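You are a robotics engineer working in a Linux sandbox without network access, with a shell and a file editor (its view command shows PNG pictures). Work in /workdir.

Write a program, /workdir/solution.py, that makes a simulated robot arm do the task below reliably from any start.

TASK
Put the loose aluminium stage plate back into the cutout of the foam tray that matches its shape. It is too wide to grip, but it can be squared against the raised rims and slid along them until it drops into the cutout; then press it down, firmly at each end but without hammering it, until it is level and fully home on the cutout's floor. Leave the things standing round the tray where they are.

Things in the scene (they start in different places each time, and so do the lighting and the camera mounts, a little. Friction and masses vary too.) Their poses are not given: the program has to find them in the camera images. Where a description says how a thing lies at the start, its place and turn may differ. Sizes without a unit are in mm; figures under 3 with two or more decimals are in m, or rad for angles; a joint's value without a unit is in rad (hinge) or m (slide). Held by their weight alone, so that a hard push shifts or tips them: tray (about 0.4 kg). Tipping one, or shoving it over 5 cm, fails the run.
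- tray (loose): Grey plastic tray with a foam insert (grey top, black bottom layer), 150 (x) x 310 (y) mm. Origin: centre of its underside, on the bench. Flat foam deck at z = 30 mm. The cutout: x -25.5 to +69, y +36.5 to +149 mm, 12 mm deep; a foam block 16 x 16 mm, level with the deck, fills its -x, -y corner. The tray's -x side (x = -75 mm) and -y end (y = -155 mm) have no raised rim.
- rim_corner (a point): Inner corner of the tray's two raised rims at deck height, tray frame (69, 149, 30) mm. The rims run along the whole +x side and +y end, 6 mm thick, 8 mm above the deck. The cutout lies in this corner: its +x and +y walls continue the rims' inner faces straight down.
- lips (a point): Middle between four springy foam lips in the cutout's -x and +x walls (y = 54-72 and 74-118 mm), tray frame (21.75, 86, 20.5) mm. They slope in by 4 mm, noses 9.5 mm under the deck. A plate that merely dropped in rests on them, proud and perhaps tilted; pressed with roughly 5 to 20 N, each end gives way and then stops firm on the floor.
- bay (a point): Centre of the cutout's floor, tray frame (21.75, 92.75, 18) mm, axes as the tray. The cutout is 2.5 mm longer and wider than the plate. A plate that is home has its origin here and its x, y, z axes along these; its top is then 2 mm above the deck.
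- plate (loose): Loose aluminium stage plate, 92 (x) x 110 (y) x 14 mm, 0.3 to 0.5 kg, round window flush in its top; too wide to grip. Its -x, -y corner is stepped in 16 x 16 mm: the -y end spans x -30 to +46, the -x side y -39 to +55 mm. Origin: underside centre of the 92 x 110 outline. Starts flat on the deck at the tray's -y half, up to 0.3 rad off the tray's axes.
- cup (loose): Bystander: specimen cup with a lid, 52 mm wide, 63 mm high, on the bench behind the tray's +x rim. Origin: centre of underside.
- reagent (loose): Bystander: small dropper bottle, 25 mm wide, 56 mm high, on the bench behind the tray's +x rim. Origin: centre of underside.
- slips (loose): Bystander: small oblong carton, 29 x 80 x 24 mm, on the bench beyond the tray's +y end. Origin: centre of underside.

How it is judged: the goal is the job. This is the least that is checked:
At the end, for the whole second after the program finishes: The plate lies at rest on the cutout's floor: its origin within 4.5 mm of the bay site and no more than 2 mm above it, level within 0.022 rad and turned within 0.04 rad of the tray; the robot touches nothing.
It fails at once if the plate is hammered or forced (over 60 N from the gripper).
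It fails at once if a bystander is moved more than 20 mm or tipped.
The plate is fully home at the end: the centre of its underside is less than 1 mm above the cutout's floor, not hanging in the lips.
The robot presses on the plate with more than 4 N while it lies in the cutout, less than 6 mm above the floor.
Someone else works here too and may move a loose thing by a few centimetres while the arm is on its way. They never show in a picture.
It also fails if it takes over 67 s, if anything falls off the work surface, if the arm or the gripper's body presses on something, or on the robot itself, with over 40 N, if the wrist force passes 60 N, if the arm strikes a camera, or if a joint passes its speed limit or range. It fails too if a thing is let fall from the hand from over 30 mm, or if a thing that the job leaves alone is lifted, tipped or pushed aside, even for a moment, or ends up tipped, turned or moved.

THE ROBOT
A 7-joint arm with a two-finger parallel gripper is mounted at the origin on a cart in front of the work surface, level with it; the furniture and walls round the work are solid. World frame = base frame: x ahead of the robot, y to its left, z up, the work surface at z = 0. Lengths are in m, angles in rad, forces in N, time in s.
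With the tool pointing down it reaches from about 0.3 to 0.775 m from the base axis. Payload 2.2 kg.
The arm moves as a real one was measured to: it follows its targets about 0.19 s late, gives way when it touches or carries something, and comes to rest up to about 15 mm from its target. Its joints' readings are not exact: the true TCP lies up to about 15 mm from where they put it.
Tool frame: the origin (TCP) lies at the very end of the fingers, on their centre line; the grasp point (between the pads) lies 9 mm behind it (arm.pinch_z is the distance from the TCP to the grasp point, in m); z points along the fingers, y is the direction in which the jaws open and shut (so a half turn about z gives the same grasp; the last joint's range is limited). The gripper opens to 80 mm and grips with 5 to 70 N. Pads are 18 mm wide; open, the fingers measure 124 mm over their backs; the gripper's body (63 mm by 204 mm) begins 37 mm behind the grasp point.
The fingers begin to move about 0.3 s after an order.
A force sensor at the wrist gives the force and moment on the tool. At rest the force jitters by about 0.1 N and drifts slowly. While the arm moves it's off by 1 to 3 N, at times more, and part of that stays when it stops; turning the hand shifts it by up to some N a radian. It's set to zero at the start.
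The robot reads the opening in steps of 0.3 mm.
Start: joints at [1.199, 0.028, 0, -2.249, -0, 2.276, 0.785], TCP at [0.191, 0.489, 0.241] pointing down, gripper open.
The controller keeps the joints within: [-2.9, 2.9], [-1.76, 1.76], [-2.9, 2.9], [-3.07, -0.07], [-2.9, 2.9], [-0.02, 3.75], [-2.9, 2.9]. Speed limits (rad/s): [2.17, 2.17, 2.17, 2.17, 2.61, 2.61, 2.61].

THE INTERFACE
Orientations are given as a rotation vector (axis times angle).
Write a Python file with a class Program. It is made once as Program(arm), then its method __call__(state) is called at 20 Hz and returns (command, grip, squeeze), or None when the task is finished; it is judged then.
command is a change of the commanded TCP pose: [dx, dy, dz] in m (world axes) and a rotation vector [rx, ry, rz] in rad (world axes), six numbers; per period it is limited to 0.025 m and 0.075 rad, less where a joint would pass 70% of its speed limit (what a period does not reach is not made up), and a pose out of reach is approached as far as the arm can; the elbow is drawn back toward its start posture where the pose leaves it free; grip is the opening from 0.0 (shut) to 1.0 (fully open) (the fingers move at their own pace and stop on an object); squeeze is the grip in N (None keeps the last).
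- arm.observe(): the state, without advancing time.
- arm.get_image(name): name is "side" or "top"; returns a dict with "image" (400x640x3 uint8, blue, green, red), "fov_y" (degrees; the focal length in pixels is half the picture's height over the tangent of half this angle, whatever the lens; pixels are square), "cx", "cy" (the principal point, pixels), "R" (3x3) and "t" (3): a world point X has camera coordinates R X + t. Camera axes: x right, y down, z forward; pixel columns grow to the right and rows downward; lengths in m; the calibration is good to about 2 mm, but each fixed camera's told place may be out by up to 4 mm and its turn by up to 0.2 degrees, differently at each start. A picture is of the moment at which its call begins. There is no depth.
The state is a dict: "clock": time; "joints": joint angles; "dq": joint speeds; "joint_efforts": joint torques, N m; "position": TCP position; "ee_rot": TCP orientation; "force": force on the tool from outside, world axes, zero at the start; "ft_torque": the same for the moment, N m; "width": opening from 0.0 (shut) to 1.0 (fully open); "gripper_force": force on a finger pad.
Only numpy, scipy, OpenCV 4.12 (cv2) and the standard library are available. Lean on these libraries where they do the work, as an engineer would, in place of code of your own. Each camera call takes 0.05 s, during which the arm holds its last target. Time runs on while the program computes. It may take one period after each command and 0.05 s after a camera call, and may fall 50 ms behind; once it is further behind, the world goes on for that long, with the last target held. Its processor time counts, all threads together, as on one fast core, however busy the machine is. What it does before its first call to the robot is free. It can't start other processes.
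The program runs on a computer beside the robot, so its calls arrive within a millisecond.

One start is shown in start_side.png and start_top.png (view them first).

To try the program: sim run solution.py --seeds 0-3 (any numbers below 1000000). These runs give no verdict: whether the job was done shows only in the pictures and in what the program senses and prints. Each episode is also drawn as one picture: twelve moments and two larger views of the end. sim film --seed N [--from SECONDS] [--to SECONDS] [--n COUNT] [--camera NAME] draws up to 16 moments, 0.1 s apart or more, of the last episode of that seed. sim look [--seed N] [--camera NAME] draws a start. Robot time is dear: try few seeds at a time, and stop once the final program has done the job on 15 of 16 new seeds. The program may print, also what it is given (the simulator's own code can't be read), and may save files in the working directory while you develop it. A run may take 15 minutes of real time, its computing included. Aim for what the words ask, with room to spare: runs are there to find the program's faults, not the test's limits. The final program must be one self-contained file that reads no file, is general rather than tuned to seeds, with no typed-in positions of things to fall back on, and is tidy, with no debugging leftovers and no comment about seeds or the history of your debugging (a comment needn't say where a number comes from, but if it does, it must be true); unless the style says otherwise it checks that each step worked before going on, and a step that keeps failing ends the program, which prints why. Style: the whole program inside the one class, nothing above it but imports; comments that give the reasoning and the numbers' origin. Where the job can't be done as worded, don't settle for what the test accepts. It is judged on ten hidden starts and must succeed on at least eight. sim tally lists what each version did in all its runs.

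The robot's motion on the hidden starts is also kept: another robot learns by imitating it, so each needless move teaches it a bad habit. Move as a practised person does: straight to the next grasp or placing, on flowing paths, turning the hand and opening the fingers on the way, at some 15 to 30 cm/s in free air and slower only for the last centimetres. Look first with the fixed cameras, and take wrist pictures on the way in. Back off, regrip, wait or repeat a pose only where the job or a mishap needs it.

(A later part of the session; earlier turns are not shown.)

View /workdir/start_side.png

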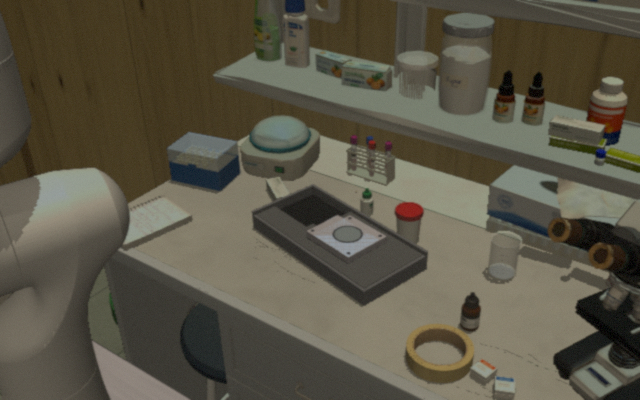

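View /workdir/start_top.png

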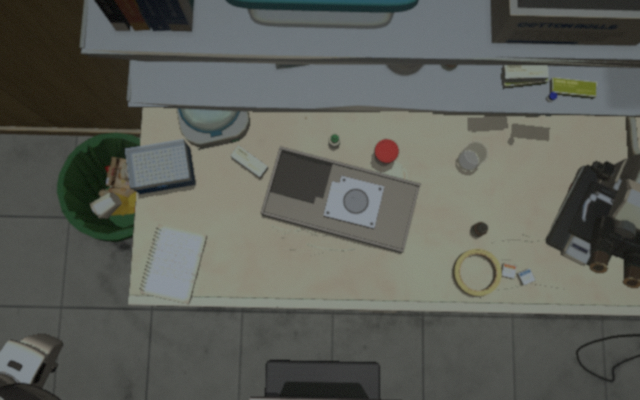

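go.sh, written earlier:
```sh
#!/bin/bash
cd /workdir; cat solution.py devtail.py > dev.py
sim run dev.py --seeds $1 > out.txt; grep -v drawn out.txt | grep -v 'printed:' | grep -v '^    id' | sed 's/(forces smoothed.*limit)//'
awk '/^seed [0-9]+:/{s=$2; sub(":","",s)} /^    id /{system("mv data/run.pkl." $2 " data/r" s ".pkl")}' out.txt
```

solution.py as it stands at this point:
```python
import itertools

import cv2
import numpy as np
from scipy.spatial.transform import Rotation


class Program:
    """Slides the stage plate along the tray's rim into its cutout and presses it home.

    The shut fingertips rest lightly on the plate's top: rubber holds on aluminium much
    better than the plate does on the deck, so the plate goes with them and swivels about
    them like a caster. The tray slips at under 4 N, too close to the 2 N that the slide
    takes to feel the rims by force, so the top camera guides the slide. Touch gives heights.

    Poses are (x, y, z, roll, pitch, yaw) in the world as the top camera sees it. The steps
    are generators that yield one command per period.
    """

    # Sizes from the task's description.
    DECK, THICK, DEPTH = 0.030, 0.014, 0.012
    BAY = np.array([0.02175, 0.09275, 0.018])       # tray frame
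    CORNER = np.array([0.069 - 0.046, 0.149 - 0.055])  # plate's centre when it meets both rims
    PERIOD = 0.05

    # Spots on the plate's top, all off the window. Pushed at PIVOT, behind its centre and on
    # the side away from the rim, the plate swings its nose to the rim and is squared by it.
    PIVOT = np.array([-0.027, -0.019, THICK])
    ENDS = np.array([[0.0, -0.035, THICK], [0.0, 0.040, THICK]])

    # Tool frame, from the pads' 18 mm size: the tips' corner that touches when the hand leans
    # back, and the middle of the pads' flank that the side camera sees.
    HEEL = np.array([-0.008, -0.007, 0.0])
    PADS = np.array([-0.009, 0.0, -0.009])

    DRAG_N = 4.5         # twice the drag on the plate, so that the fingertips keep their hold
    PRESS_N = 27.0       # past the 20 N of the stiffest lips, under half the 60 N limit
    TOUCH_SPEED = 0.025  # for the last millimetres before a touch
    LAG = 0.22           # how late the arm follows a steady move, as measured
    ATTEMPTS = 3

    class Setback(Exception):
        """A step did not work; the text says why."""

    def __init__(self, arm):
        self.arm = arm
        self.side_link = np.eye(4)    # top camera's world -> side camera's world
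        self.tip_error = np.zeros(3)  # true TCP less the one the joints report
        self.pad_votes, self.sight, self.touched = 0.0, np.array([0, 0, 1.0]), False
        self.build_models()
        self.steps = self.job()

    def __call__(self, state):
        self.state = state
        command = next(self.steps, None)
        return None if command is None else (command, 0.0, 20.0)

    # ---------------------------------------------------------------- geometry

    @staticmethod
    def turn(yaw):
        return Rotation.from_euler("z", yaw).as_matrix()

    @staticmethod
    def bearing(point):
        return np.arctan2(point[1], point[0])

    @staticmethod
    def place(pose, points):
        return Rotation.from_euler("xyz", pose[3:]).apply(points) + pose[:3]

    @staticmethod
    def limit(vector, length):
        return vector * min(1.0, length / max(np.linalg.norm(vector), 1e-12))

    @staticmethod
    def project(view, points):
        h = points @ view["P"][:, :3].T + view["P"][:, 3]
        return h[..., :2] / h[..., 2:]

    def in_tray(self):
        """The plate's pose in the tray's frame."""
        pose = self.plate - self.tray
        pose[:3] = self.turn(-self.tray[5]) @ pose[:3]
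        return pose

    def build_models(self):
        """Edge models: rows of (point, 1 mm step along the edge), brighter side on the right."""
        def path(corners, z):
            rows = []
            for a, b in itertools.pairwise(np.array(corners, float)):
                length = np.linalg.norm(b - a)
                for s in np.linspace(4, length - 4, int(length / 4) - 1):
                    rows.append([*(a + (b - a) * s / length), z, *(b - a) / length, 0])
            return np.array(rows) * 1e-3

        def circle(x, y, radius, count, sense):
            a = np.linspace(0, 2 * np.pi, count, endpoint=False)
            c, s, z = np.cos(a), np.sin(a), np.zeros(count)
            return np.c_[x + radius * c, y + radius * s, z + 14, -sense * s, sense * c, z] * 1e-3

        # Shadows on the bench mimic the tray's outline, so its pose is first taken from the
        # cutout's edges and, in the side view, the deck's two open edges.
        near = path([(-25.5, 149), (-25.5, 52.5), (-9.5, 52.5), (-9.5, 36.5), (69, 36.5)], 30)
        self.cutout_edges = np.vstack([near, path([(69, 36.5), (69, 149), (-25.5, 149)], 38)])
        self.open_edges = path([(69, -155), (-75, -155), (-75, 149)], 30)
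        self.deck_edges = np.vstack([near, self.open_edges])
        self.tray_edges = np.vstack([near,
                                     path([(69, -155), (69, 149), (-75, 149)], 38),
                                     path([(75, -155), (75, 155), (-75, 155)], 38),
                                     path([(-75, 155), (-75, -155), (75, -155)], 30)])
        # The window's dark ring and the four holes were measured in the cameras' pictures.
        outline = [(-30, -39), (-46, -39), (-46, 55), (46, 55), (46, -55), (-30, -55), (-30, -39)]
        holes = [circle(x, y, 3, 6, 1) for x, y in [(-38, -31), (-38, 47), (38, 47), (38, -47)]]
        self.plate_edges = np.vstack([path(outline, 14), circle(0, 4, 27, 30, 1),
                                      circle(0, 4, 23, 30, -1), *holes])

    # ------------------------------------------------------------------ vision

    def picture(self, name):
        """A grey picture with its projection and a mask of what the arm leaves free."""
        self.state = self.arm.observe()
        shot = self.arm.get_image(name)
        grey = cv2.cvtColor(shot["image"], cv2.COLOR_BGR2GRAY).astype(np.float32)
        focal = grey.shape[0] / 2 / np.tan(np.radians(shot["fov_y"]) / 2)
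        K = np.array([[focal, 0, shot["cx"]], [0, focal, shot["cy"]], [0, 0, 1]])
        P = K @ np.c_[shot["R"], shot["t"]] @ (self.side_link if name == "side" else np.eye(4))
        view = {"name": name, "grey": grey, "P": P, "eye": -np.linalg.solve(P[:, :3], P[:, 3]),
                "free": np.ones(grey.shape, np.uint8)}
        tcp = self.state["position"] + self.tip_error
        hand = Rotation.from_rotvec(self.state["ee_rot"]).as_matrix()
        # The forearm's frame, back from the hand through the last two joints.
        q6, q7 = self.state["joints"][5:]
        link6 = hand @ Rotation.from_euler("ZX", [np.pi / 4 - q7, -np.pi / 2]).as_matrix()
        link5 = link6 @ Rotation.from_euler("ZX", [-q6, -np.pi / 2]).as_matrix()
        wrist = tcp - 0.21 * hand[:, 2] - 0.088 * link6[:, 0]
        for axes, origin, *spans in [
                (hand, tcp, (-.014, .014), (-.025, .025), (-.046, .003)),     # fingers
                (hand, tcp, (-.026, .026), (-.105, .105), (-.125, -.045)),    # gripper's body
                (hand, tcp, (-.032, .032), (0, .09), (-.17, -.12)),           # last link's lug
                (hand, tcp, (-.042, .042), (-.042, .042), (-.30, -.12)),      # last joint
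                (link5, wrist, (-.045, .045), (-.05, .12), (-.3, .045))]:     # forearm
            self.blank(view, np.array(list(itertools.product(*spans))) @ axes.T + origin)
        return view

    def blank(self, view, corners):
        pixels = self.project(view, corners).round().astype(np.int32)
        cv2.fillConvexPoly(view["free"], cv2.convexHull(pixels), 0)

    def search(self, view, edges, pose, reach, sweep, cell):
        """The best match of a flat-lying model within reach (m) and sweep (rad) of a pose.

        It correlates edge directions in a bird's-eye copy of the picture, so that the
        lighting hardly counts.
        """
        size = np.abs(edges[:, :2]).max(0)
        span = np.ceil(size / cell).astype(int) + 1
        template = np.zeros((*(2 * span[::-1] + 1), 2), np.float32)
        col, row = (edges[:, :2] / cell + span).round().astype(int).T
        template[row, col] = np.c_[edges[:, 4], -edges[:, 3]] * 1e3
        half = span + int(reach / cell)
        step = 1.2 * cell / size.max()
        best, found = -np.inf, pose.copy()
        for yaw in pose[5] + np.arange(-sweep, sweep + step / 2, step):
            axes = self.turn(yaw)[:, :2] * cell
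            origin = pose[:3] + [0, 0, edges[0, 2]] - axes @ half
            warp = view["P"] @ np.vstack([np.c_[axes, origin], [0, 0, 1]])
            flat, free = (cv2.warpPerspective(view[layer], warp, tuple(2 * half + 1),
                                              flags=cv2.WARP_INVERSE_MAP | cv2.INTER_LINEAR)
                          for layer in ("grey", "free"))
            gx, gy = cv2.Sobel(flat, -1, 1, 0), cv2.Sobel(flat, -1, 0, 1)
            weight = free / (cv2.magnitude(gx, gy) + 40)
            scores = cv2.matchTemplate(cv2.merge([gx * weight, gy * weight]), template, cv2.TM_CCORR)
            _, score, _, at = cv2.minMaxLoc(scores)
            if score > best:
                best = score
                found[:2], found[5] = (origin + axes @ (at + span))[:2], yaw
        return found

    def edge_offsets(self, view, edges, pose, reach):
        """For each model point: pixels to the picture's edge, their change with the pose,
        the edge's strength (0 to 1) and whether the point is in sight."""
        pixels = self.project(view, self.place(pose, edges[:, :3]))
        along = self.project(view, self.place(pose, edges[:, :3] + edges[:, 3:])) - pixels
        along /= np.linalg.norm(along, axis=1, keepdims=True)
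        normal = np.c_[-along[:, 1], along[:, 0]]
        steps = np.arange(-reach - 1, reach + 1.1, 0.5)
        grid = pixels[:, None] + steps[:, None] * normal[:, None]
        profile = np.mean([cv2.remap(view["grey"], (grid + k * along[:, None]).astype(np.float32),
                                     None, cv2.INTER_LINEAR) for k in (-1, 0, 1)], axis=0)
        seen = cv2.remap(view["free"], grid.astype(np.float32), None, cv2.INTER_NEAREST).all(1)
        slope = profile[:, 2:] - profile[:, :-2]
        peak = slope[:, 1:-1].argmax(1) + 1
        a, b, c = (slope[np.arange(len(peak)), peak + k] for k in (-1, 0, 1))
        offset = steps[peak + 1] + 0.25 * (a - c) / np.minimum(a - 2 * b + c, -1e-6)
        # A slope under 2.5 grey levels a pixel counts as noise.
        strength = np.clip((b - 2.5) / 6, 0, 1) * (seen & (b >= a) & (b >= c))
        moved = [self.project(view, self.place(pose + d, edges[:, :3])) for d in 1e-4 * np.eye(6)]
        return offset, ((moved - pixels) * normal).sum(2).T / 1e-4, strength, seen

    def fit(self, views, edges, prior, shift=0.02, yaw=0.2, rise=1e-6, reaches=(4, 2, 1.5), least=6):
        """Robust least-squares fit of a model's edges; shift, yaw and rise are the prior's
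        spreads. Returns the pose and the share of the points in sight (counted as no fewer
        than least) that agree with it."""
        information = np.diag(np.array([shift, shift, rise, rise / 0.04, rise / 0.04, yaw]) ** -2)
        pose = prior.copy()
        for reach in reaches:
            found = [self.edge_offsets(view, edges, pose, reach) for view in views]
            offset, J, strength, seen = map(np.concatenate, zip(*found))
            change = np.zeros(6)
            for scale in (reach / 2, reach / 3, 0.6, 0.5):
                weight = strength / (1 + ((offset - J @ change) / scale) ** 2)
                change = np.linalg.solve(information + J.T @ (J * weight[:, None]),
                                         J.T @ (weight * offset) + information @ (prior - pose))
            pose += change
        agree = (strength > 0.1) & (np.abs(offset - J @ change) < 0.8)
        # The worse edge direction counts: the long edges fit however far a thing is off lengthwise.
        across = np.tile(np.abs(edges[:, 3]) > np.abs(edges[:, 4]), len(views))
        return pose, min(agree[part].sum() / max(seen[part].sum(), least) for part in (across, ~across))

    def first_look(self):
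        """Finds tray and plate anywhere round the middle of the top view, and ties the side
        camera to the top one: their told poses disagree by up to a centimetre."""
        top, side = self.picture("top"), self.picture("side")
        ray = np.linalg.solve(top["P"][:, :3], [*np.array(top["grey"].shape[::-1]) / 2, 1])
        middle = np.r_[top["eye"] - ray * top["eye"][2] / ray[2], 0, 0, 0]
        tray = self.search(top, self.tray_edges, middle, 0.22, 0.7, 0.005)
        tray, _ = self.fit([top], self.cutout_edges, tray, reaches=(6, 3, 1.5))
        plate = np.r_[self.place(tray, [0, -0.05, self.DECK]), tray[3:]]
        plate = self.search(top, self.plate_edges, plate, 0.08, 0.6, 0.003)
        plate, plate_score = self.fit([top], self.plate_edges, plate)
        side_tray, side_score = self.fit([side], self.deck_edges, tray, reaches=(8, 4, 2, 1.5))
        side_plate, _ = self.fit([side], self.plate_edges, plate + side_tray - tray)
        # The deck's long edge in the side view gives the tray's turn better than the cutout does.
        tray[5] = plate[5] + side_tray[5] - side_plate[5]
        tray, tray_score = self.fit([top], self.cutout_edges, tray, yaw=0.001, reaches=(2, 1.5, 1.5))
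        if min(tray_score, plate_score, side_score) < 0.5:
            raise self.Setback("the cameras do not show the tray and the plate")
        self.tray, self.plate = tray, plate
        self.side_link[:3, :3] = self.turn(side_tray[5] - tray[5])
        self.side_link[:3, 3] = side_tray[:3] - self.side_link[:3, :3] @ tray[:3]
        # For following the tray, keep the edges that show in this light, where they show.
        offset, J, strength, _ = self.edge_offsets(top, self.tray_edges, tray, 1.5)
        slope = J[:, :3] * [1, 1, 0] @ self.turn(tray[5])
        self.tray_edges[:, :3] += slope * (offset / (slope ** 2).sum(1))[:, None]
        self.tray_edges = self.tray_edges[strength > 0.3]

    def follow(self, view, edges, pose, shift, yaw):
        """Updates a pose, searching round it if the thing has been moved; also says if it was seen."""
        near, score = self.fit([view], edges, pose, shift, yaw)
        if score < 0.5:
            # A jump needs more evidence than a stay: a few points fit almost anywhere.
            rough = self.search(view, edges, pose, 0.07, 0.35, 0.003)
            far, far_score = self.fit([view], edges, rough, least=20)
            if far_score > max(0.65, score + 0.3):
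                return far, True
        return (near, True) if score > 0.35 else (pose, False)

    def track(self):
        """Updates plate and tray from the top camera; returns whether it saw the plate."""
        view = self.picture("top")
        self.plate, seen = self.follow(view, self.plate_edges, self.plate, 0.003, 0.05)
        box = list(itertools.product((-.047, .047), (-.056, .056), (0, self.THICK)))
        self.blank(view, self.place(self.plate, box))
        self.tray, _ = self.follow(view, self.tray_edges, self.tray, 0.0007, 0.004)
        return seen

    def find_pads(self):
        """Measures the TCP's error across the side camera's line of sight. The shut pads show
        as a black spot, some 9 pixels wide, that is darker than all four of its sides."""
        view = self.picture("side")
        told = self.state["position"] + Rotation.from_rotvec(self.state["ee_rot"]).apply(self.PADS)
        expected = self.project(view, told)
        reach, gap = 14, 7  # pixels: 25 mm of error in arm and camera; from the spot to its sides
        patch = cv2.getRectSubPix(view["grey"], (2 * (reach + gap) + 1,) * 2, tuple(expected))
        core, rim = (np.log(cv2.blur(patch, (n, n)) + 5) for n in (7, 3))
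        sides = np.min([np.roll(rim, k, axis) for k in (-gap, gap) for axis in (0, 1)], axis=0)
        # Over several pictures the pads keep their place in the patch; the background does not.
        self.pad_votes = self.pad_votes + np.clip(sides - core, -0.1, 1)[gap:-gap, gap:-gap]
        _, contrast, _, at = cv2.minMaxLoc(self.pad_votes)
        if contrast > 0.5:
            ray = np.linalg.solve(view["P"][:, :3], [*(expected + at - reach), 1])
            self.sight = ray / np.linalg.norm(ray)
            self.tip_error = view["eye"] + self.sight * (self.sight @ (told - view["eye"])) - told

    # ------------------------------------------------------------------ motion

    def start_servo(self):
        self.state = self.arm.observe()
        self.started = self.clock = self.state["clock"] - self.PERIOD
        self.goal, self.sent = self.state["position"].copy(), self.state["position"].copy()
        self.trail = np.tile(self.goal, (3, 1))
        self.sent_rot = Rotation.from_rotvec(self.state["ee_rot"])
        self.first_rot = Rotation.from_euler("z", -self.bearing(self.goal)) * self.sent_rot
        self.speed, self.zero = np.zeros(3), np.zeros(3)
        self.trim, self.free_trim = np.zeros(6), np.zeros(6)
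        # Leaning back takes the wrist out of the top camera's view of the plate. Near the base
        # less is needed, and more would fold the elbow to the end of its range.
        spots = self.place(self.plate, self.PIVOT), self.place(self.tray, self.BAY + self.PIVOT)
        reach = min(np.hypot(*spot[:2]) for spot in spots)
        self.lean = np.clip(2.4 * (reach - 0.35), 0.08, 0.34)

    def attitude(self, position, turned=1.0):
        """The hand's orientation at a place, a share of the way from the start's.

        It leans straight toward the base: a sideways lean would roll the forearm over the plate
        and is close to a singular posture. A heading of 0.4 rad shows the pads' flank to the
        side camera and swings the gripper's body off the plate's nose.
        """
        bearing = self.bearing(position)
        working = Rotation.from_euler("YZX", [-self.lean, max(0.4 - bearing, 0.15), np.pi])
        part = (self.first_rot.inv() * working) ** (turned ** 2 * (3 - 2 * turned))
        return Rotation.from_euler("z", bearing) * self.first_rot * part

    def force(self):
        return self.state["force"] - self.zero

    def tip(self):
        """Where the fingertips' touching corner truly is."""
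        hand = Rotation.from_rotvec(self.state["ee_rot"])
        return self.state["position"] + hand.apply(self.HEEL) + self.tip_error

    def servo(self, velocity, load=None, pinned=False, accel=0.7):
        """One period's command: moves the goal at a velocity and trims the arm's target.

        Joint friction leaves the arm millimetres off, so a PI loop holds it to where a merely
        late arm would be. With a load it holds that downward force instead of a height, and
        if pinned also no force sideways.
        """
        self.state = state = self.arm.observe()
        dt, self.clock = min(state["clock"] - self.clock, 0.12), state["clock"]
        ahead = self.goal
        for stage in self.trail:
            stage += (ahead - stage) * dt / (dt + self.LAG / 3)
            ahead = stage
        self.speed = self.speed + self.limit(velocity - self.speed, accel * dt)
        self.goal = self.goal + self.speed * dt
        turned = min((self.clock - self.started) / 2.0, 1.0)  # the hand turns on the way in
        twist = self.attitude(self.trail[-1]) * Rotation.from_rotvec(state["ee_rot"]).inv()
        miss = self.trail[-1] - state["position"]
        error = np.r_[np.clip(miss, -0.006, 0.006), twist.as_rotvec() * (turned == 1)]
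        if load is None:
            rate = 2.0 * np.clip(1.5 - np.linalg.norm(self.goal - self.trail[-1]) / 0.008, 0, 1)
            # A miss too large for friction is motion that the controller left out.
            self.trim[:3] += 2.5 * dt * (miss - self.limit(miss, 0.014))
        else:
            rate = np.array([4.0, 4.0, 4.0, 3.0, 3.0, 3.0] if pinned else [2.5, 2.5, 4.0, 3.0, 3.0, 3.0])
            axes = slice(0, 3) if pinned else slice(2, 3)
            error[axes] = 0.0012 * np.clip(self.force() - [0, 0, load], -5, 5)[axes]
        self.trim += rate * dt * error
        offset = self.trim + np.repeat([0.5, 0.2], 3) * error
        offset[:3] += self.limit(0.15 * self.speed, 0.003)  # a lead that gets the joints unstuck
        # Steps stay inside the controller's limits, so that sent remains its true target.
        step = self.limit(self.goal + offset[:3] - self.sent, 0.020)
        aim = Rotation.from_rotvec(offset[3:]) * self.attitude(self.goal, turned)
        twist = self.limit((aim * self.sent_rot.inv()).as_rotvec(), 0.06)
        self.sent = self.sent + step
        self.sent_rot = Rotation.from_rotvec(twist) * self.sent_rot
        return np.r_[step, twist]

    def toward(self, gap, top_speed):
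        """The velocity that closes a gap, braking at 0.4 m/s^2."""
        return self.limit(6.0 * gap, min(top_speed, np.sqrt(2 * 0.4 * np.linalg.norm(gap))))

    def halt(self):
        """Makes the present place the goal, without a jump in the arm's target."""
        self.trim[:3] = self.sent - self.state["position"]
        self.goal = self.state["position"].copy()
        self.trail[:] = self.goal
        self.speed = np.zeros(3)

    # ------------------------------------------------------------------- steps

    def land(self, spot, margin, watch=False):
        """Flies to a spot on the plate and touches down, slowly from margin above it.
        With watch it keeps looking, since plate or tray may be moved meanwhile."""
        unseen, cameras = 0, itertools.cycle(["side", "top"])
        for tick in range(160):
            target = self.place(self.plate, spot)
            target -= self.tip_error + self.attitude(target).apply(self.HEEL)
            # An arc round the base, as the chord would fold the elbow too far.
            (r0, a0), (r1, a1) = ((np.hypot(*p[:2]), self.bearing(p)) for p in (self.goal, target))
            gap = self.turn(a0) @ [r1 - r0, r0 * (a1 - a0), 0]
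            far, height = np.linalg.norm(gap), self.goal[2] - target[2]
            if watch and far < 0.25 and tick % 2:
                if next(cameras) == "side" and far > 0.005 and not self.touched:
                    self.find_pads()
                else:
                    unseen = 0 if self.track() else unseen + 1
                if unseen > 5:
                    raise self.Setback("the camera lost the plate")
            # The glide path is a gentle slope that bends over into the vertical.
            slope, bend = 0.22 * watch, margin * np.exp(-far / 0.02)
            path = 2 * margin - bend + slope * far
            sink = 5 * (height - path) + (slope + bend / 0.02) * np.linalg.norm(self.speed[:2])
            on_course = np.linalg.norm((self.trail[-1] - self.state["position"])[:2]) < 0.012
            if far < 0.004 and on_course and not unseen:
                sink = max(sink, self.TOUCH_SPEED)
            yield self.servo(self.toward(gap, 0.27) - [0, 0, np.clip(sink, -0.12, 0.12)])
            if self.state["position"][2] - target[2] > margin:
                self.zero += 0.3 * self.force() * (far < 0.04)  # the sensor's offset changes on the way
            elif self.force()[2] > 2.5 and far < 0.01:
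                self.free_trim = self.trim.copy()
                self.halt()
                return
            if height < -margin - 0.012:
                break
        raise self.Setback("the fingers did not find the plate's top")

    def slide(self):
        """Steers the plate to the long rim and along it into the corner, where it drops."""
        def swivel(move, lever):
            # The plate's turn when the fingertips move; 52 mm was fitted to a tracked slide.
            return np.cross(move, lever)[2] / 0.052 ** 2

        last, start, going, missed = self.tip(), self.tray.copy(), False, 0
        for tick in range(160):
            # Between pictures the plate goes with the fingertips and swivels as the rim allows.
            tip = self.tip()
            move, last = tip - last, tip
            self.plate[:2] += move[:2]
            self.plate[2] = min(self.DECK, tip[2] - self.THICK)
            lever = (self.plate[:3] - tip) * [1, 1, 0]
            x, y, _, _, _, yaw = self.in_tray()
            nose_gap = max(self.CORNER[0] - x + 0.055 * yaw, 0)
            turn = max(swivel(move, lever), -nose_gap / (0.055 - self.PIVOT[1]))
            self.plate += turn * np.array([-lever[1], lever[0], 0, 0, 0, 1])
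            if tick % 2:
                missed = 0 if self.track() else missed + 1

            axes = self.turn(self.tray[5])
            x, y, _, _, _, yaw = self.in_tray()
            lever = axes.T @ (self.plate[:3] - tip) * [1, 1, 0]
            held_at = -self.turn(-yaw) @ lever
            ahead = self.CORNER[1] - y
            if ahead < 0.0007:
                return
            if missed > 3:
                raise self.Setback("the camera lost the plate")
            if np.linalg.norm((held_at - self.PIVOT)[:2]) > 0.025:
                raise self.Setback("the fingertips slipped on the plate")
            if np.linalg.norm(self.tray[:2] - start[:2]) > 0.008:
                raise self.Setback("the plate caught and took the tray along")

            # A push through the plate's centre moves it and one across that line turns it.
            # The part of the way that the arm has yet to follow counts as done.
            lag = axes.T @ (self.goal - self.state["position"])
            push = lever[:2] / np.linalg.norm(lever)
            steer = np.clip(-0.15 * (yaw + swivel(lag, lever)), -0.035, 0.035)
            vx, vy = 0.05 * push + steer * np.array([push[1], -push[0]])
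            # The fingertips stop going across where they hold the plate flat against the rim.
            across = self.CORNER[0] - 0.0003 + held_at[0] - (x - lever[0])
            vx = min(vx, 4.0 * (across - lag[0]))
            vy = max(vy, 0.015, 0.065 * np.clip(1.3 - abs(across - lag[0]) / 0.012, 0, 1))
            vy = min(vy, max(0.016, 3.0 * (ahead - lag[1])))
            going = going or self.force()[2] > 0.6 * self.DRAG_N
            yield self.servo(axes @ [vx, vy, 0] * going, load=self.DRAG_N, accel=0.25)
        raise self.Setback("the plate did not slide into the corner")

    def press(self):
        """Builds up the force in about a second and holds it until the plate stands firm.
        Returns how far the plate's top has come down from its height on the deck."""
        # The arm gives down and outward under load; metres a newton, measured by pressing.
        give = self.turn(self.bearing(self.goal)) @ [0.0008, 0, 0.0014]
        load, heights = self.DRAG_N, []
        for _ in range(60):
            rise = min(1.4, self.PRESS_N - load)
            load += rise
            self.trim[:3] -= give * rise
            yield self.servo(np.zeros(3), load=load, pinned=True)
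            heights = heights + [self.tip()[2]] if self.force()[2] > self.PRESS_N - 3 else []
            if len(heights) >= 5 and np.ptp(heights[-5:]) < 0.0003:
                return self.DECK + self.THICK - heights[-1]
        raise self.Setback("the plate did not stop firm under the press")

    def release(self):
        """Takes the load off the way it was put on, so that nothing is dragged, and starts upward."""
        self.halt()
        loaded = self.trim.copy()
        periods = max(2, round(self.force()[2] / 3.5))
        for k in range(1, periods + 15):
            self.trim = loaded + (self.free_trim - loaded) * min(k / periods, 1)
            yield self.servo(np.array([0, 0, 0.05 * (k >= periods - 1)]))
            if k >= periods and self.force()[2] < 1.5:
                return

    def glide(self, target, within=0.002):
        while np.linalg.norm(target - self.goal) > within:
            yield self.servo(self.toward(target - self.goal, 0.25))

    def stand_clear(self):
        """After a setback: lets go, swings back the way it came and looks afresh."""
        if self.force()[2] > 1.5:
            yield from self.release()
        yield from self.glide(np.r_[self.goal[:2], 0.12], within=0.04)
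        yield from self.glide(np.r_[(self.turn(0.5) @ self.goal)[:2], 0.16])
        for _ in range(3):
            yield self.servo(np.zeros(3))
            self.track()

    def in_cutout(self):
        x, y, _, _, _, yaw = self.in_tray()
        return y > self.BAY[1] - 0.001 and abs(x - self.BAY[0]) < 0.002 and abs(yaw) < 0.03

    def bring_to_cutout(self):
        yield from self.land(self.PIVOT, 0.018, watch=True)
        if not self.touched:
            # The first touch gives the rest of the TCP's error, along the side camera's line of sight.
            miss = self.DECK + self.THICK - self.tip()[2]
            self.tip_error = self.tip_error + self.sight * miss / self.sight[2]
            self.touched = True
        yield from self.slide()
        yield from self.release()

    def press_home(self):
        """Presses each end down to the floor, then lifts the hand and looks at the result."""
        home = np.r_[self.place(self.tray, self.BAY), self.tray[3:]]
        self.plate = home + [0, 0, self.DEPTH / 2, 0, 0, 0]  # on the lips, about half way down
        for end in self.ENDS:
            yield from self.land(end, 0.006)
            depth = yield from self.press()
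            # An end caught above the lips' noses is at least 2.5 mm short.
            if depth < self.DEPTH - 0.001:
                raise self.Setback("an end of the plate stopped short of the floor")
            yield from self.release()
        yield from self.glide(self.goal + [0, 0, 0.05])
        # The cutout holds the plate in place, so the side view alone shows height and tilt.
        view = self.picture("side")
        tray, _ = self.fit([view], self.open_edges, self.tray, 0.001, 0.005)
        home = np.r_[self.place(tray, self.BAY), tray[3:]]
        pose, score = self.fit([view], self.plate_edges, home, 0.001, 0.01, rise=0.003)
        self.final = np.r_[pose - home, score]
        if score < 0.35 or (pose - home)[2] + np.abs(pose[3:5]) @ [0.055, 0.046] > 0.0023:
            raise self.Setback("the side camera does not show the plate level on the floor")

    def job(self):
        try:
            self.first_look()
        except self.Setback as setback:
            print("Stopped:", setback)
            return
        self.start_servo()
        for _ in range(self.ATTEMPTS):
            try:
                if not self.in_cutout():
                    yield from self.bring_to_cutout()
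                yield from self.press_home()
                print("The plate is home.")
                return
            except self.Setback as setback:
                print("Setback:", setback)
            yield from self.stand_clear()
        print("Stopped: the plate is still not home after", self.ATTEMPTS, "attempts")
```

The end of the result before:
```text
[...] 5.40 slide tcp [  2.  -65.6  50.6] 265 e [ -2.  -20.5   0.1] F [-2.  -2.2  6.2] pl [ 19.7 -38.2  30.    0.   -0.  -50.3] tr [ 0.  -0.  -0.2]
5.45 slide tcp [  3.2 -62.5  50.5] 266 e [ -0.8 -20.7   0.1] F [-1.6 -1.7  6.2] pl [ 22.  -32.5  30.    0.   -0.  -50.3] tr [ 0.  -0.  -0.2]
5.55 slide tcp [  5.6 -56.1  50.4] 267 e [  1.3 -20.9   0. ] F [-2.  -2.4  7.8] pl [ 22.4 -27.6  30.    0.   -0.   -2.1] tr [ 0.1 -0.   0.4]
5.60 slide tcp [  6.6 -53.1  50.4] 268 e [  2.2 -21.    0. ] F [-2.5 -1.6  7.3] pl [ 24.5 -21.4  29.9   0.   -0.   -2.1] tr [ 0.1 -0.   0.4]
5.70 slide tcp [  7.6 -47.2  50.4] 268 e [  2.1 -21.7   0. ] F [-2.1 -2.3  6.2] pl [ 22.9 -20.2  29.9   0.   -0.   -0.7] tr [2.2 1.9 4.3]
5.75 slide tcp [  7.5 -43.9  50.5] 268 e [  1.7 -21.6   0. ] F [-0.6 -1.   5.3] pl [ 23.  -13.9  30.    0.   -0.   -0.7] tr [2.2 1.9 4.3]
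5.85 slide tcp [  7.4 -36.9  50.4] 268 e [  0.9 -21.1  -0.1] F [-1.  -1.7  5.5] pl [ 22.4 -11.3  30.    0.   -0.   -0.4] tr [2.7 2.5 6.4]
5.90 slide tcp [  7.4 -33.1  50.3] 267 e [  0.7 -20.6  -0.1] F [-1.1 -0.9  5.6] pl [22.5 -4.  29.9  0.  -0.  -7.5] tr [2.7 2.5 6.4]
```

```bash
cd /workdir; cat > ed.py <<'E'
s=open('solution.py').read()
def rep(a,b):
    global s
    assert s.count(a)==1,a
    s=s.replace(a,b)
rep("        offset[:3] += self.limit(0.15 * self.speed, 0.003)  # a lead that gets the joints unstuck\n",
"""        # A lead along the motion overcomes the joints' friction and, under load, the plate's drag.
        offset[:3] += self.limit(0.3 * self.speed, 0.003 if load is None else 0.0055)
""")
rep("[2.5, 2.5, 4.0, 3.0, 3.0, 3.0]","[1.8, 1.8, 4.0, 3.0, 3.0, 3.0]")
rep("vx = min(vx, 4.0 * (across - lag[0]))","vx = min(vx, 3.0 * (across - lag[0]))")
rep("abs(across - lag[0]) / 0.012","abs(across - lag[0]) / 0.016")
rep("last, start, going, missed = self.tip(), self.tray.copy(), False, 0","trace, start, going, missed = [self.tip()], self.tray.copy(), False, 0")
rep("""            move, last = tip - last, tip
""","""            move = (tip - trace[-1]) * (self.force()[2] > 1.0)
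            trace.append(tip)
""")
rep("""            self.plate += turn * np""","""            self.plate += turn * (y < 0.06) * np""")
rep("goes with the fingertips and swivels as the rim allows.","goes with the fingertips while they press on it, and\n            # swivels as far as the rim allows until its nose dips between the cutout's walls.")
rep("""            if ahead < 0.0007:
""","""            # The tail clears the cutout's edge 2.5 mm before the nose meets the end rim.
            dropped = trace[-5:][0][2] - tip[2] > 0.002
            if ahead < (0.0025 if dropped else 0.0005):
""")
rep("self.land(self.PIVOT, 0.018, watch=True)","self.land(self.PIVOT, 0.014, watch=True)")
rep("""            if far < 0.004 and on_course and not unseen:
                sink = max(sink, self.TOUCH_SPEED)""","""            if far < 0.01 and on_course and not unseen:
                sink = self.TOUCH_SPEED + 3 * max(height - margin, 0)""")
rep("TOUCH_SPEED = 0.025","TOUCH_SPEED = 0.028")
rep("if height < -margin - 0.012:","if height < -margin - 0.016:")
rep("""            # An end caught above the lips' noses is at least 2.5 mm short.
            if depth < self.DEPTH - 0.001:""","""            # Fingertips and arm give about 1 mm under the press; an end caught above the
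            # lips' noses is at least 2.5 mm short.
            if depth < self.DEPTH - 0.0003:""")
rep("""        # The cutout holds the plate in place, so the side view alone shows height and tilt.
""","""        # The cutout holds the plate in place, so the side view alone shows height and tilt. In
        # the arm's shadow that is coarser than touch, but it would show a plate that sprang back.
""")
rep("""        if score < 0.35 or (pose - home)[2] + np.abs(pose[3:5]) @ [0.055, 0.046] > 0.0023:""","""        if score < 0.35 or pose[2] - home[2] > 0.0025 or np.abs(pose[3:5]).max() > 0.05:""")
open('solution.py','w').write(s)
E
python3 ed.py; ./go.sh 1; ./go.sh 4-6; ./go.sh 12-15; python3 show.py 1 2 2.9 14 | cut -c1-150
```

```text
seed 1: ran (17.71 s, 0.06 s of it while the program computed)
  peaks : {'wrist_N': 28.49, 'joint_speed': 0.39}
    search at 2.96 plate
    The plate is home.
    VERDICT [ 0.3  0.1 -0.3 -2.5 -0.  -2.2] 0.98 t 14.4 sidetray [-0.3 -0.1  2.2]
    tray0 [498.5 -25.4 232.3] plate shift [-0.2 -0.1  0.7] moved [1.2 1.7 1.7] end [22.1 92.8 -2.2] tiperr [ 2.9 14.5 -3.4] 2.77 maxtrim [1.6 2.  0.6] depth [13.8 14. ] final [  0.1  -0.3  -0.3   2.9 -25.1  -2.2 896.6] q4 -2.63
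1 run
seed 4: ran (22.95 s)
  peaks : {'wrist_N': 8.12, 'joint_speed': 0.36}
    Setback: the fingertips slipped on the plate
    Setback: the plate caught and took the tray along
    Setback: the plate caught and took the tray along
    Stopped: the plate is still not home after 3 attempts
    VERDICT [ -10.5  -79.2   11.5    1.8    8.1 -251.1] 0.96 t 19.5 sidetray [ 0.  -0.3  3.2]
    tray0 [ 560.7    2.  -215.5] plate shift [-0.5 -0.2 -2.1] moved [ 28.8  17.9 -41.3] end [  11.2   13.5 -251.1] tiperr [ 2.2 10.2 -3.2] 1.08 maxtrim [1.5 4.6 1.2] depth [] final [0.] q4 -2.53
seed 5: ran (22.1 s, 0.05 s of it while the program computed)
  peaks : {'wrist_N': 27.92, 'joint_speed': 0.43}
    Setback: the plate caught and took the tray along
    search at 7.10 plate
    The plate is home.
    VERDICT [ 0.1  0.7  1.2  3.3 -1.4 -0.8] 0.99 t 18.7 sidetray [-0.  -0.1  1.1]
    tray0 [ 488.   -11.1 -110.3] plate shift [-0.7 -0.2 -4.1] moved [11.9  8.2 36.3] end [21.9 93.4 -0.8] tiperr [-1.1  7.7 -2.6] 0.71 maxtrim [1.9 2.3 0.7] depth [12.7 12.6] final [ -0.3   0.4   1.7   3.7  -7.   -0.1 934.1] q4 -2.67
seed 6: ran (16.97 s, 0.12 s of it while the program computed)
  peaks : {'wrist_N': 29.29, 'joint_speed': 0.46}
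    The plate is home.
    VERDICT [ 0.4  0.7  0.8  2.4 -1.8  0.5] 0.98 t 13.6 sidetray [-0.1 -0.2  1.6]
    tray0 [472.8 -17.4 -62.3] plate shift [-0.3 -0.2  3.5] moved [ 0.  -0.  -0.2] end [22.1 93.4  0.5] tiperr [ 3.6  7.2 -2.9] 1.46 maxtrim [1.6 2.1 0.9] depth [13.2 13.2] final [ -0.3   0.3   1.1  10.6 -20.5  -1.5 896.6] q4 -2.64
3 run
seed 12: ran (22.17 s, 0.07 s of it while the program computed)
  peaks : {'wrist_N': 10.8, 'joint_speed': 0.42}
    search at 5.27 plate
    Setback: the fingertips slipped on the plate
    Setback: the fingertips slipped on the plate
    search at 16.62 plate
    Setback: the plate caught and took the tray along
    Stopped: the plate is still not home after 3 attempts
    VERDICT [ -17.8 -137.9   12.    -0.6    4.8 -454. ] 0.98 t 18.8 sidetray [-0.2 -0.3  2.6]
    tray0 [ 510.5  -20.1 -164.6] plate shift [-0.5 -0.2 -1.9] moved [33.1 19.5 88.1] end [   4.   -45.2 -454. ] tiperr [ 7.4 12.2 -3. ] 0.85 maxtrim [1.  2.  0.6] depth [] final [0.] q4 -2.61
seed 13: ran (21.57 s, 0.07 s of it while the program computed)
  peaks : {'wrist_N': 8.5, 'joint_speed': 0.41}
    Setback: the plate caught and took the tray along
    Setback: the plate caught and took the tray along
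    Setback: the plate caught and took the tray along
    Stopped: the plate is still not home after 3 attempts
    VERDICT [ -15.6 -123.5   12.     0.4    5.1 -381.1] 0.98 t 18.2 sidetray [-0.2 -0.3  2.6]
    tray0 [ 522.2  -66.3 -121.6] plate shift [-0.3 -0.2 -0.8] moved [37.5 17.2 52.1] end [   6.2  -30.7 -381.1] tiperr [ 4.2  7.3 -3.2] 1.42 maxtrim [1.2 3.4 0.6] depth [] final [0.] q4 -2.59
seed 14: ran (17.81 s, 0.06 s of it while the program computed)
  peaks : {'wrist_N': 27.92, 'joint_speed': 0.29}
    The plate is home.
    VERDICT [ 0.6 -0.8 -0.6 -0.3 -5.2  1.6] 0.95 t 14.4 sidetray [-0.3 -0.1  3.6]
    tray0 [572.1 -28.  180. ] plate shift [-0.1  0.2 -2.4] moved [1.3 2.1 0.7] end [22.4 91.9  1.6] tiperr [ 4.8 13.8 -3.9] 2.64 maxtrim [2.  3.3 0.6] depth [13.8 14. ] final [  0.9  -1.1  -0.2   0.5  -9.4  -0.8 781.6] q4 -2.42
seed 15: ran (17.83 s, 0.08 s of it while the program computed)
  peaks : {'wrist_N': 27.65, 'joint_speed': 0.4}
    The plate is home.
    VERDICT [ 0.5  0.3 -0.8 -0.4  5.9  1.3] 0.99 t 14.4 sidetray [-0.2  0.   2.5]
    tray0 [ 519.8  -44.5 -227. ] plate shift [-0.6 -0.2 -2.4] moved [ 0.1 -0.  -0.5] end [22.3 93.   1.3] tiperr [ 0.4 12.9 -3.4] 1.1 maxtrim [2.  1.9 0.8] depth [13.3 13.4] final [  0.3  -0.4  -0.2   2.3   0.7   0.8 965.5] q4 -2.59
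4 run
2.91 land tcp [  7.3   5.2 100.5] 270 e [21.3 63.1 20.1] F [-0.9 -0.4 -0.1] pl [-17.1 -62.9  30.    0.    0.  -47. ] tr [-0.   0.  -0.1]
3.06 land tcp [ -5.8 -31.3  90.9] 260 e [19.7 49.5 20.6] F [-0.9 -0.6 -0.3] pl [-17.1 -62.9  30.    0.    0.  -47.2] tr [-0.  0.  0.]
3.21 land tcp [-21.1 -64.2  80.5] 249 e [10.7 27.5 21.1] F [-0.  -0.6 -0.8] pl [-17.1 -62.9  30.    0.    0.  -47.2] tr [-0.  0.  0.]
3.36 land tcp [-33.2 -85.7  69.4] 241 e [ 0.4  9.  13.5] F [-1.2  0.1  0.1] pl [-17.2 -62.9  30.    0.    0.  -48.5] tr [ 0.   0.  -0.1]
3.51 land tcp [-36.8 -92.8  60.1] 236 e [-2.6  2.9  3.1] F [-0.3  0.5 -0.2] pl [-17.4 -63.   30.    0.    0.  -47.5] tr [-0.   0.  -0.2]
3.66 land tcp [-35.4 -93.   58. ] 236 e [-0.9  2.9  5.2] F [0.1 0.6 0.3] pl [-17.3 -63.   30.    0.    0.  -47.4] tr [-0.   0.  -0.2]
3.81 land tcp [-33.8 -92.3  57.9] 238 e [0.7 3.7 9.3] F [0.2 0.9 0.3] pl [-17.3 -62.9  30.    0.    0.  -48.5] tr [0.  0.  0.1]
3.96 land tcp [-34.4 -91.7  53.7] 238 e [0.2 4.3 9.3] F [0.2 1.  0.2] pl [-17.4 -63.   30.    0.    0.  -47.3] tr [-0.  0. -0.]
4.11 slide tcp [-34.6 -93.4  50.6] 242 e [-0.6 -0.2  0. ] F [-0.2  2.3  5.7] pl [-17.4 -63.   30.    0.    0.  -46.3] tr [ 0.  -0.  -0.2]
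4.26 slide tcp [-33.8 -94.2  50.6] 244 e [-5.5 -3.5  0. ] F [-1.7  0.9  5.5] pl [-16.  -64.4  30.    0.    0.  -23.9] tr [-0.   0.  -0.2]
4.41 slide tcp [-30.7 -95.   50.8] 248 e [-9.1 -7.5  0.2] F [-1.9  0.5  5. ] pl [-13.2 -64.8  30.    0.    0.   -1.8] tr [-0.  0.  0.]
4.56 slide tcp [-24.9 -94.   50.8] 254 e [-10.  -10.1   0.2] F [-1.2 -0.2  4.8] pl [ -7.6 -63.3  30.    0.    0.   17.3] tr [ 0. -0.  0.]
4.71 slide tcp [-17.5 -89.6  50.9] 261 e [-9.3 -9.2  0.3] F [-0.9 -1.1  4.3] pl [ -0.1 -59.1  30.    0.    0.    9.4] tr [ 0.  -0.  -0.4]
4.86 slide tcp [-10.6 -83.8  50.8] 265 e [-8.  -8.4  0.2] F [-0.8 -0.2  5. ] pl [  7.2 -54.2  30.    0.    0.  -19.6] tr [-0.   0.  -0.5]
5.01 slide tcp [ -5.5 -78.8  50.8] 262 e [ -6.  -11.8   0.2] F [-1.  -0.5  4.1] pl [ 12.6 -50.1  30.    0.    0.  -53.4] tr [-0.   0.  -0.7]
5.16 slide tcp [ -2.3 -73.1  50.6] 262 e [ -4.7 -15.8   0. ] F [-0.8 -1.2  5.1] pl [ 16.2 -45.5  30.    0.    0.  -98.4] tr [-0.   0.  -0.4]
5.31 slide tcp [  0.5 -66.4  50.5] 263 e [ -3.1 -18.9  -0. ] F [-2.  -1.3  6. ] pl [  18.8  -39.9   30.     0.    -0.  -110.2] tr [ 0.1  0.1 -0. ]
5.46 slide tcp [  3.9 -57.9  50.5] 265 e [ -0.4 -20.2  -0.1] F [-1.7 -1.6  6.3] pl [ 21.9 -30.   29.9   0.   -0.  -57. ] tr [ 0.  0. -0.]
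5.61 slide tcp [  6.7 -48.5  50.3] 267 e [  1.8 -20.5  -0.3] F [-2.3 -1.7  7.5] pl [ 23.8 -18.7  29.8   0.   -0.   -5.5] tr [-0.   0.   0.3]
5.76 slide tcp [  6.8 -39.4  50.4] 267 e [  1.1 -21.1  -0.2] F [-1.1 -1.3  5.2] pl [ 22.5 -10.5  29.9   0.   -0.   -7.8] tr [1.3 1.1 2.6]
5.91 slide tcp [  6.9 -28.7  50.2] 266 e [  0.7 -20.2  -0.4] F [-1.3 -0.8  5.5] pl [22.5 -0.2 29.7  0.  -0.  -7.8] tr [1.4 1.4 3.2]
6.06 slide tcp [  6.9 -18.5  50.2] 266 e [  0.3 -19.8  -0.4] F [-0.6 -1.6  5.4] pl [22.4  9.9 29.7  0.  -0.  -9.2] tr [1.4 1.3 3.2]
6.21 slide tcp [ 6.7 -9.1 50.1] 265 e [ -0.2 -20.1  -0.5] F [-0.9 -1.   5.1] pl [ 22.3  19.2  29.7   0.   -0.  -12.7] tr [1.4 1.4 3.1]
6.36 slide tcp [ 6.5  0.8 49.9] 265 e [ -0.5 -19.9  -0.7] F [-0.7 -1.1  4.5] pl [ 22.   28.8  29.6   0.   -0.  -17.1] tr [1.5 1.4 3.3]
6.51 slide tcp [ 6.5 11.1 49.8] 267 e [ -0.6 -19.4  -0.7] F [-0.4 -1.6  4.7] pl [ 22.   38.8  29.6   0.   -0.  -17.7] tr [1.4 1.4 3.6]
6.66 slide tcp [ 6.8 21.  49.9] 275 e [ -0.4 -19.2  -0.7] F [-1.1 -1.3  5.5] pl [ 22.3  48.7  29.6   0.   -0.  -14.1] tr [1.5 1.4 3.3]
6.81 slide tcp [ 7.1 31.2 50.1] 281 e [ -0.1 -18.6  -0.5] F [-0.3 -0.3  4.2] pl [22.5 58.4 29.7  0.  -0.  -8.2] tr [1.4 1.4 3.4]
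6.96 slide tcp [ 7.1 41.8 49.5] 285 e [ -0.4 -14.9  -1.1] F [-0.6  0.   4.4] pl [21.5 69.2 29.2  0.  -0.  22.4] tr [1.4 1.4 3.3]
7.11 slide tcp [ 7.  50.7 48.8] 287 e [ -0.7 -10.3  -1.7] F [-0.3  0.3  3.5] pl [21.6 77.5 28.5  0.  -0.  18.4] tr [1.4 1.4 3.3]
7.26 slide tcp [ 6.5 56.1 48.2] 287 e [-1.3 -7.6 -2.4] F [-0.7 -0.9  3.1] pl [20.9 82.5 27.9  0.  -0.  20.6] tr [1.4 1.4 3.7]
7.41 slide tcp [ 6.2 58.2 48. ] 289 e [-1.8 -8.  -2.6] F [-0.7 -1.2  3.4] pl [20.7 83.7 27.7  0.  -0.   1.9] tr [1.5 1.4 3.2]
7.56 slide tcp [ 6.  59.9 47.8] 289 e [-2.  -8.7 -2.8] F [-1.  -1.3  3. ] pl [20.7 85.2 27.5  0.  -0.  -3.4] tr [1.5 1.4 2.8]
7.71 slide tcp [ 5.9 63.5 47.6] 290 e [-2.1 -7.4 -3. ] F [-0.1 -0.9  2.3] pl [20.6 88.7 27.3  0.  -0.  -8. ] tr [1.5 1.4 2.7]
7.86 slide tcp [ 6.4 68.9 47.1] 291 e [-1.7 -4.5 -3.5] F [ 0.1 -0.2  1.5] pl [ 21.   93.1  26.8   0.   -0.  -11.4] tr [1.5 1.4 3.3]
8.01 slide tcp [ 6.8 72.  45.9] 293 e [-1.6 -3.8 -4.7] F [0.3 0.5 0.8] pl [ 20.7  90.3  25.6   0.   -0.  -12.8] tr [1.4 1.4 3.6]
8.16 slide tcp [ 6.3 73.9 43.5] 293 e [-2.  -4.2 -7.1] F [0.7 0.5 0.4] pl [21.  91.5 23.2  0.  -0.  -8.5] tr [1.4 1.4 3.7]
8.31 relea tcp [ 5.9 75.8 40.9] 294 e [ 0.   1.1 -9. ] F [ 0.3 -0.6  2.4] pl [21.2 93.  22.1  0.  -0.   4.3] tr [1.4 1.4 3.4]
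8.41 land tcp [ 6.2 75.8 40.9] 296 e [ -0.5   2.5 -13.6] F [-0.1  0.6  0.2] pl [21.8 92.8 24.   0.   0.   0. ] tr [1.4 1.4 3.4]
8.51 land tcp [ 8.2 74.2 44.4] 302 e [ -3.    8.1 -12.7] F [0.2 0.6 0. ] pl [21.8 92.8 24.   0.   0.   0. ] tr [1.4 1.4 3.4]
8.61 land tcp [10.6 71.3 49.7] 307 e [-7.3 16.5 -6.2] F [0.1 1.3 0.1] pl [21.8 92.8 24.   0.   0.   0. ] tr [1.4 1.4 3.4]
8.71 land tcp [13.3 66.3 53.9] 307 e [-8.5 18.9  0.7] F [0.  0.3 0.3] pl [21.8 92.8 24.   0.   0.   0. ] tr [1.4 1.4 3.4]
8.81 land tcp [17.2 59.  56.2] 307 e [-6.5 15.2  6.4] F [0.3 0.  0.2] pl [21.8 92.8 24.   0.   0.   0. ] tr [1.4 1.4 3.4]
8.91 land tcp [20.6 51.2 57.1] 307 e [-4.   9.2 10.1] F [-0.3 -0.2 -0.2] pl [21.8 92.8 24.   0.   0.   0. ] tr [1.4 1.4 3.4]
9.01 land tcp [22.4 45.7 54.9] 306 e [-2.7  4.6 10.7] F [ 0.1 -0.2 -0.2] pl [21.8 92.8 24.   0.   0.   0. ] tr [1.4 1.4 3.4]
9.11 land tcp [22.6 43.7 50.3] 300 e [-2.6  2.9  8.9] F [-0.2 -0.4  0. ] pl [21.8 92.8 24.   0.   0.   0. ] tr [1.4 1.4 3.4]
9.21 land tcp [22.7 43.8 45.6] 294 e [-2.6  3.2  6.9] F [-0.1  0.5  0.2] pl [21.8 92.8 24.   0.   0.   0. ] tr [1.4 1.4 3.4]
9.31 land tcp [23.4 44.  42.1] 290 e [-2.   3.5  6.3] F [-0.2  0.3  1.1] pl [21.8 92.8 24.   0.   0.   0. ] tr [1.4 1.4 3.4]
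9.41 land tcp [24.3 43.4 40.1] 288 e [-1.1  3.   7.1] F [-0.7  1.   1. ] pl [21.8 92.8 24.   0.   0.   0. ] tr [1.4 1.4 3.4]
9.51 press tcp [24.6 43.2 39.5] 287 e [ 0. -0. -0.] F [-3.2  2.1  5.2] pl [21.8 92.8 24.   0.   0.   0. ] tr [1.4 1.4 3.4]
9.61 press tcp [24.5 43.2 39.3] 287 e [-0.1  0.  -0.3] F [-2.4  2.1  7.4] pl [21.8 92.8 24.   0.   0.   0. ] tr [1.4 1.4 3.4]
9.71 press tcp [24.5 43.2 38.7] 290 e [-0.   0.  -0.8] F [-1.9  1.8  9.3] pl [21.8 92.8 24.   0.   0.   0. ] tr [1.4 1.4 3.4]
9.81 press tcp [24.5 43.2 37.3] 297 e [-0.   0.  -2.2] F [-5.6  2.  18.9] pl [21.8 92.8 24.   0.   0.   0. ] tr [1.4 1.4 3.4]
9.91 press tcp [24.4 43.4 37.4] 307 e [-0.2  0.2 -2.2] F [-3.5  1.7 17.5] pl [21.8 92.8 24.   0.   0.   0. ] tr [1.4 1.4 3.4]
10.01 press tcp [24.3 43.5 37.3] 313 e [-0.3  0.3 -2.3] F [-2.2  1.3 19.2] pl [21.8 92.8 24.   0.   0.   0. ] tr [1.4 1.4 3.4]
10.11 press tcp [24.2 43.5 37.2] 317 e [-0.4  0.3 -2.4] F [-3.1  1.4 23.6] pl [21.8 92.8 24.   0.   0.   0. ] tr [1.4 1.4 3.4]
10.21 press tcp [24.  43.6 37.1] 319 e [-0.5  0.4 -2.5] F [-1.7  1.  24.9] pl [21.8 92.8 24.   0.   0.   0. ] tr [1.4 1.4 3.4]
10.31 press tcp [23.9 43.6 36.9] 319 e [-0.6  0.4 -2.6] F [-1.8  0.9 27.5] pl [21.8 92.8 24.   0.   0.   0. ] tr [1.4 1.4 3.4]
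10.41 relea tcp [23.9 43.6 36.9] 319 e [0. 0. 0.] F [-1.8  0.7 28.2] pl [21.8 92.8 24.   0.   0.   0. ] tr [1.4 1.4 3.4]
10.51 relea tcp [23.9 43.6 36.9] 320 e [-0.  0. -0.] F [-1.9  0.3 28.4] pl [21.8 92.8 24.   0.   0.   0. ] tr [1.4 1.4 3.4]
10.61 relea tcp [24.1 43.6 37.2] 320 e [0.2 0.  0.3] F [-1.9 -0.2 21.7] pl [21.8 92.8 24.   0.   0.   0. ] tr [1.4 1.4 3.4]
10.71 relea tcp [24.3 43.6 37.5] 320 e [ 0.3 -0.  -1.2] F [-1.5 -0.5 15.3] pl [21.8 92.8 24.   0.   0.   0. ] tr [1.4 1.4 3.4]
10.81 relea tcp [24.5 43.5 37.8] 315 e [ 0.6 -0.1 -5.8] F [-1.8  0.1  8.2] pl [21.8 92.8 24.   0.   0.   0. ] tr [1.4 1.4 3.4]
10.91 land tcp [24.8 43.3 38.5] 304 e [  0.7  -2.1 -10.1] F [ 0.2  0.5 -0.2] pl [21.8 92.8 24.   0.   0.   0. ] tr [1.4 1.4 3.4]
11.01 land tcp [26.2 42.7 40.9] 300 e [  1.4 -11.3 -12.3] F [-0.   0.1 -0.4] pl [21.8 92.8 24.   0.   0.   0. ] tr [1.4 1.4 3.4]
11.11 land tcp [27.8 44.  44.5] 300 e [  1.9 -25.4 -11.3] F [-0.2 -0.3 -0.1] pl [21.8 92.8 24.   0.   0.   0. ] tr [1.4 1.4 3.4]
11.21 land tcp [30.3 50.9 48.3] 303 e [  4.  -36.6  -6.6] F [-0.2 -0.8  0.4] pl [21.8 92.8 24.   0.   0.   0. ] tr [1.4 1.4 3.4]
11.31 land tcp [32.9 64.9 51.1] 307 e [  6.9 -36.2  -2.2] F [0.2 0.3 0.4] pl [21.8 92.8 24.   0.   0.   0. ] tr [1.4 1.4 3.4]
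11.41 land tcp [33.5 83.2 51.7] 309 e [  7.8 -25.2   0.1] F [ 0.2  0.3 -0.7] pl [21.8 92.8 24.   0.   0.   0. ] tr [1.4 1.4 3.4]
11.51 land tcp [32.  99.5 50.2] 307 e [  6.6 -12.4  -0.4] F [-0.1  0.2 -0.4] pl [21.8 92.8 24.   0.   0.   0. ] tr [1.4 1.4 3.4]
11.61 land tcp [ 30.1 109.3  48.7] 303 e [ 4.7 -4.4 -1.5] F [-1.   0.7 -0.2] pl [21.8 92.8 24.   0.   0.   0. ] tr [1.4 1.4 3.4]
11.71 land tcp [ 29.3 113.1  48.1] 302 e [ 4.  -1.3 -0.6] F [-0.5 -0.1 -0.2] pl [21.8 92.8 24.   0.   0.   0. ] tr [1.4 1.4 3.4]
11.81 land tcp [ 29.3 113.7  48.1] 302 e [ 4.  -1.1  2.2] F [-0.5 -0.3 -0.2] pl [21.8 92.8 24.   0.   0.   0. ] tr [1.4 1.4 3.4]
11.91 land tcp [ 29.1 113.6  48. ] 302 e [ 3.8 -1.5  4.9] F [-0.3 -0.3  0.2] pl [21.8 92.8 24.   0.   0.   0. ] tr [1.4 1.4 3.4]
12.01 land tcp [ 28.1 113.7  47.2] 300 e [ 2.8 -1.5  6.9] F [-0.1 -0.8  0.2] pl [21.8 92.8 24.   0.   0.   0. ] tr [1.4 1.4 3.4]
12.11 land tcp [ 26.8 113.7  45.4] 296 e [ 1.5 -1.5  7.9] F [-0.2 -0.4  0.1] pl [21.8 92.8 24.   0.   0.   0. ] tr [1.4 1.4 3.4]
12.21 land tcp [ 25.2 113.8  42.5] 291 e [-0.  -1.5  7.8] F [-0.3  0.   0.4] pl [21.8 92.8 24.   0.   0.   0. ] tr [1.4 1.4 3.4]
12.31 land tcp [ 24.  113.7  39.5] 290 e [-1.2 -1.5  7.6] F [-0.2 -0.1  0.3] pl [21.8 92.8 24.   0.   0.   0. ] tr [1.4 1.4 3.4]
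12.41 press tcp [ 23.7 113.6  37.2] 293 e [0. 0. 0.] F [-5.2  0.7  9.6] pl [21.8 92.8 24.   0.   0.   0. ] tr [1.4 1.4 3.4]
12.51 press tcp [ 24.2 113.6  37.4] 296 e [ 0.5 -0.   0.1] F [-3.2  0.6  6.1] pl [21.8 92.8 24.   0.   0.   0. ] tr [1.4 1.4 3.4]
12.61 press tcp [ 24.1 113.7  37.2] 301 e [ 0.4  0.  -0. ] F [-3.1  0.7  9.5] pl [21.8 92.8 24.   0.   0.   0. ] tr [1.4 1.4 3.4]
12.71 press tcp [ 23.9 113.8  37.1] 313 e [ 0.3  0.2 -0.1] F [-3.4  0.2 14.4] pl [21.8 92.8 24.   0.   0.   0. ] tr [1.4 1.4 3.4]
12.81 press tcp [ 23.8 114.   37.1] 324 e [ 0.1  0.3 -0.1] F [-1.5  0.3 14.4] pl [21.8 92.8 24.   0.   0.   0. ] tr [1.4 1.4 3.4]
12.91 press tcp [ 23.7 114.   37. ] 330 e [-0.   0.4 -0.3] F [-2.  0. 18.] pl [21.8 92.8 24.   0.   0.   0. ] tr [1.4 1.4 3.4]
13.01 press tcp [ 23.6 114.1  36.8] 333 e [-0.1  0.4 -0.4] F [-2.1 -0.2 21. ] pl [21.8 92.8 24.   0.   0.   0. ] tr [1.4 1.4 3.4]
13.11 press tcp [ 23.5 114.1  36.7] 333 e [-0.2  0.5 -0.5] F [-1.4 -0.3 23.1] pl [21.8 92.8 24.   0.   0.   0. ] tr [1.4 1.4 3.4]
13.21 press tcp [ 23.4 114.1  36.6] 333 e [-0.3  0.5 -0.6] F [-1.8 -0.3 26.7] pl [21.8 92.8 24.   0.   0.   0. ] tr [1.4 1.4 3.4]
13.31 press tcp [ 23.4 114.1  36.5] 333 e [-0.3  0.5 -0.7] F [-1.5 -0.  28.5] pl [21.8 92.8 24.   0.   0.   0. ] tr [1.4 1.4 3.4]
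13.41 relea tcp [ 23.3 114.1  36.5] 333 e [-0.  0. -0.] F [-1.8 -0.2 28.6] pl [21.8 92.8 24.   0.   0.   0. ] tr [1.4 1.4 3.4]
13.51 relea tcp [ 23.5 114.1  36.7] 333 e [ 0.1 -0.   0.1] F [-1.9  0.1 25.3] pl [21.8 92.8 24.   0.   0.   0. ] tr [1.4 1.4 3.4]
13.61 relea tcp [ 23.6 114.1  36.9] 334 e [0.3 0.  0.4] F [-1.6 -0.5 18.4] pl [21.8 92.8 24.   0.   0.   0. ] tr [1.4 1.4 3.4]
13.71 relea tcp [ 23.8 114.1  37.2] 332 e [ 0.4  0.  -3.5] F [-1.3 -1.  11.9] pl [21.8 92.8 24.   0.   0.   0. ] tr [1.4 1.4 3.4]
13.81 relea tcp [ 24.  114.   37.7] 325 e [ 0.6 -0.1 -8. ] F [-0.3 -0.6  2.1] pl [21.8 92.8 24.   0.   0.   0. ] tr [1.4 1.4 3.4]
13.91 glide tcp [ 24.4 113.7  39. ] 315 e [  1.1  -0.4 -17. ] F [-0.2 -0.3 -0.4] pl [21.8 92.8 24.   0.   0.   0. ] tr [1.4 1.4 3.4]
```

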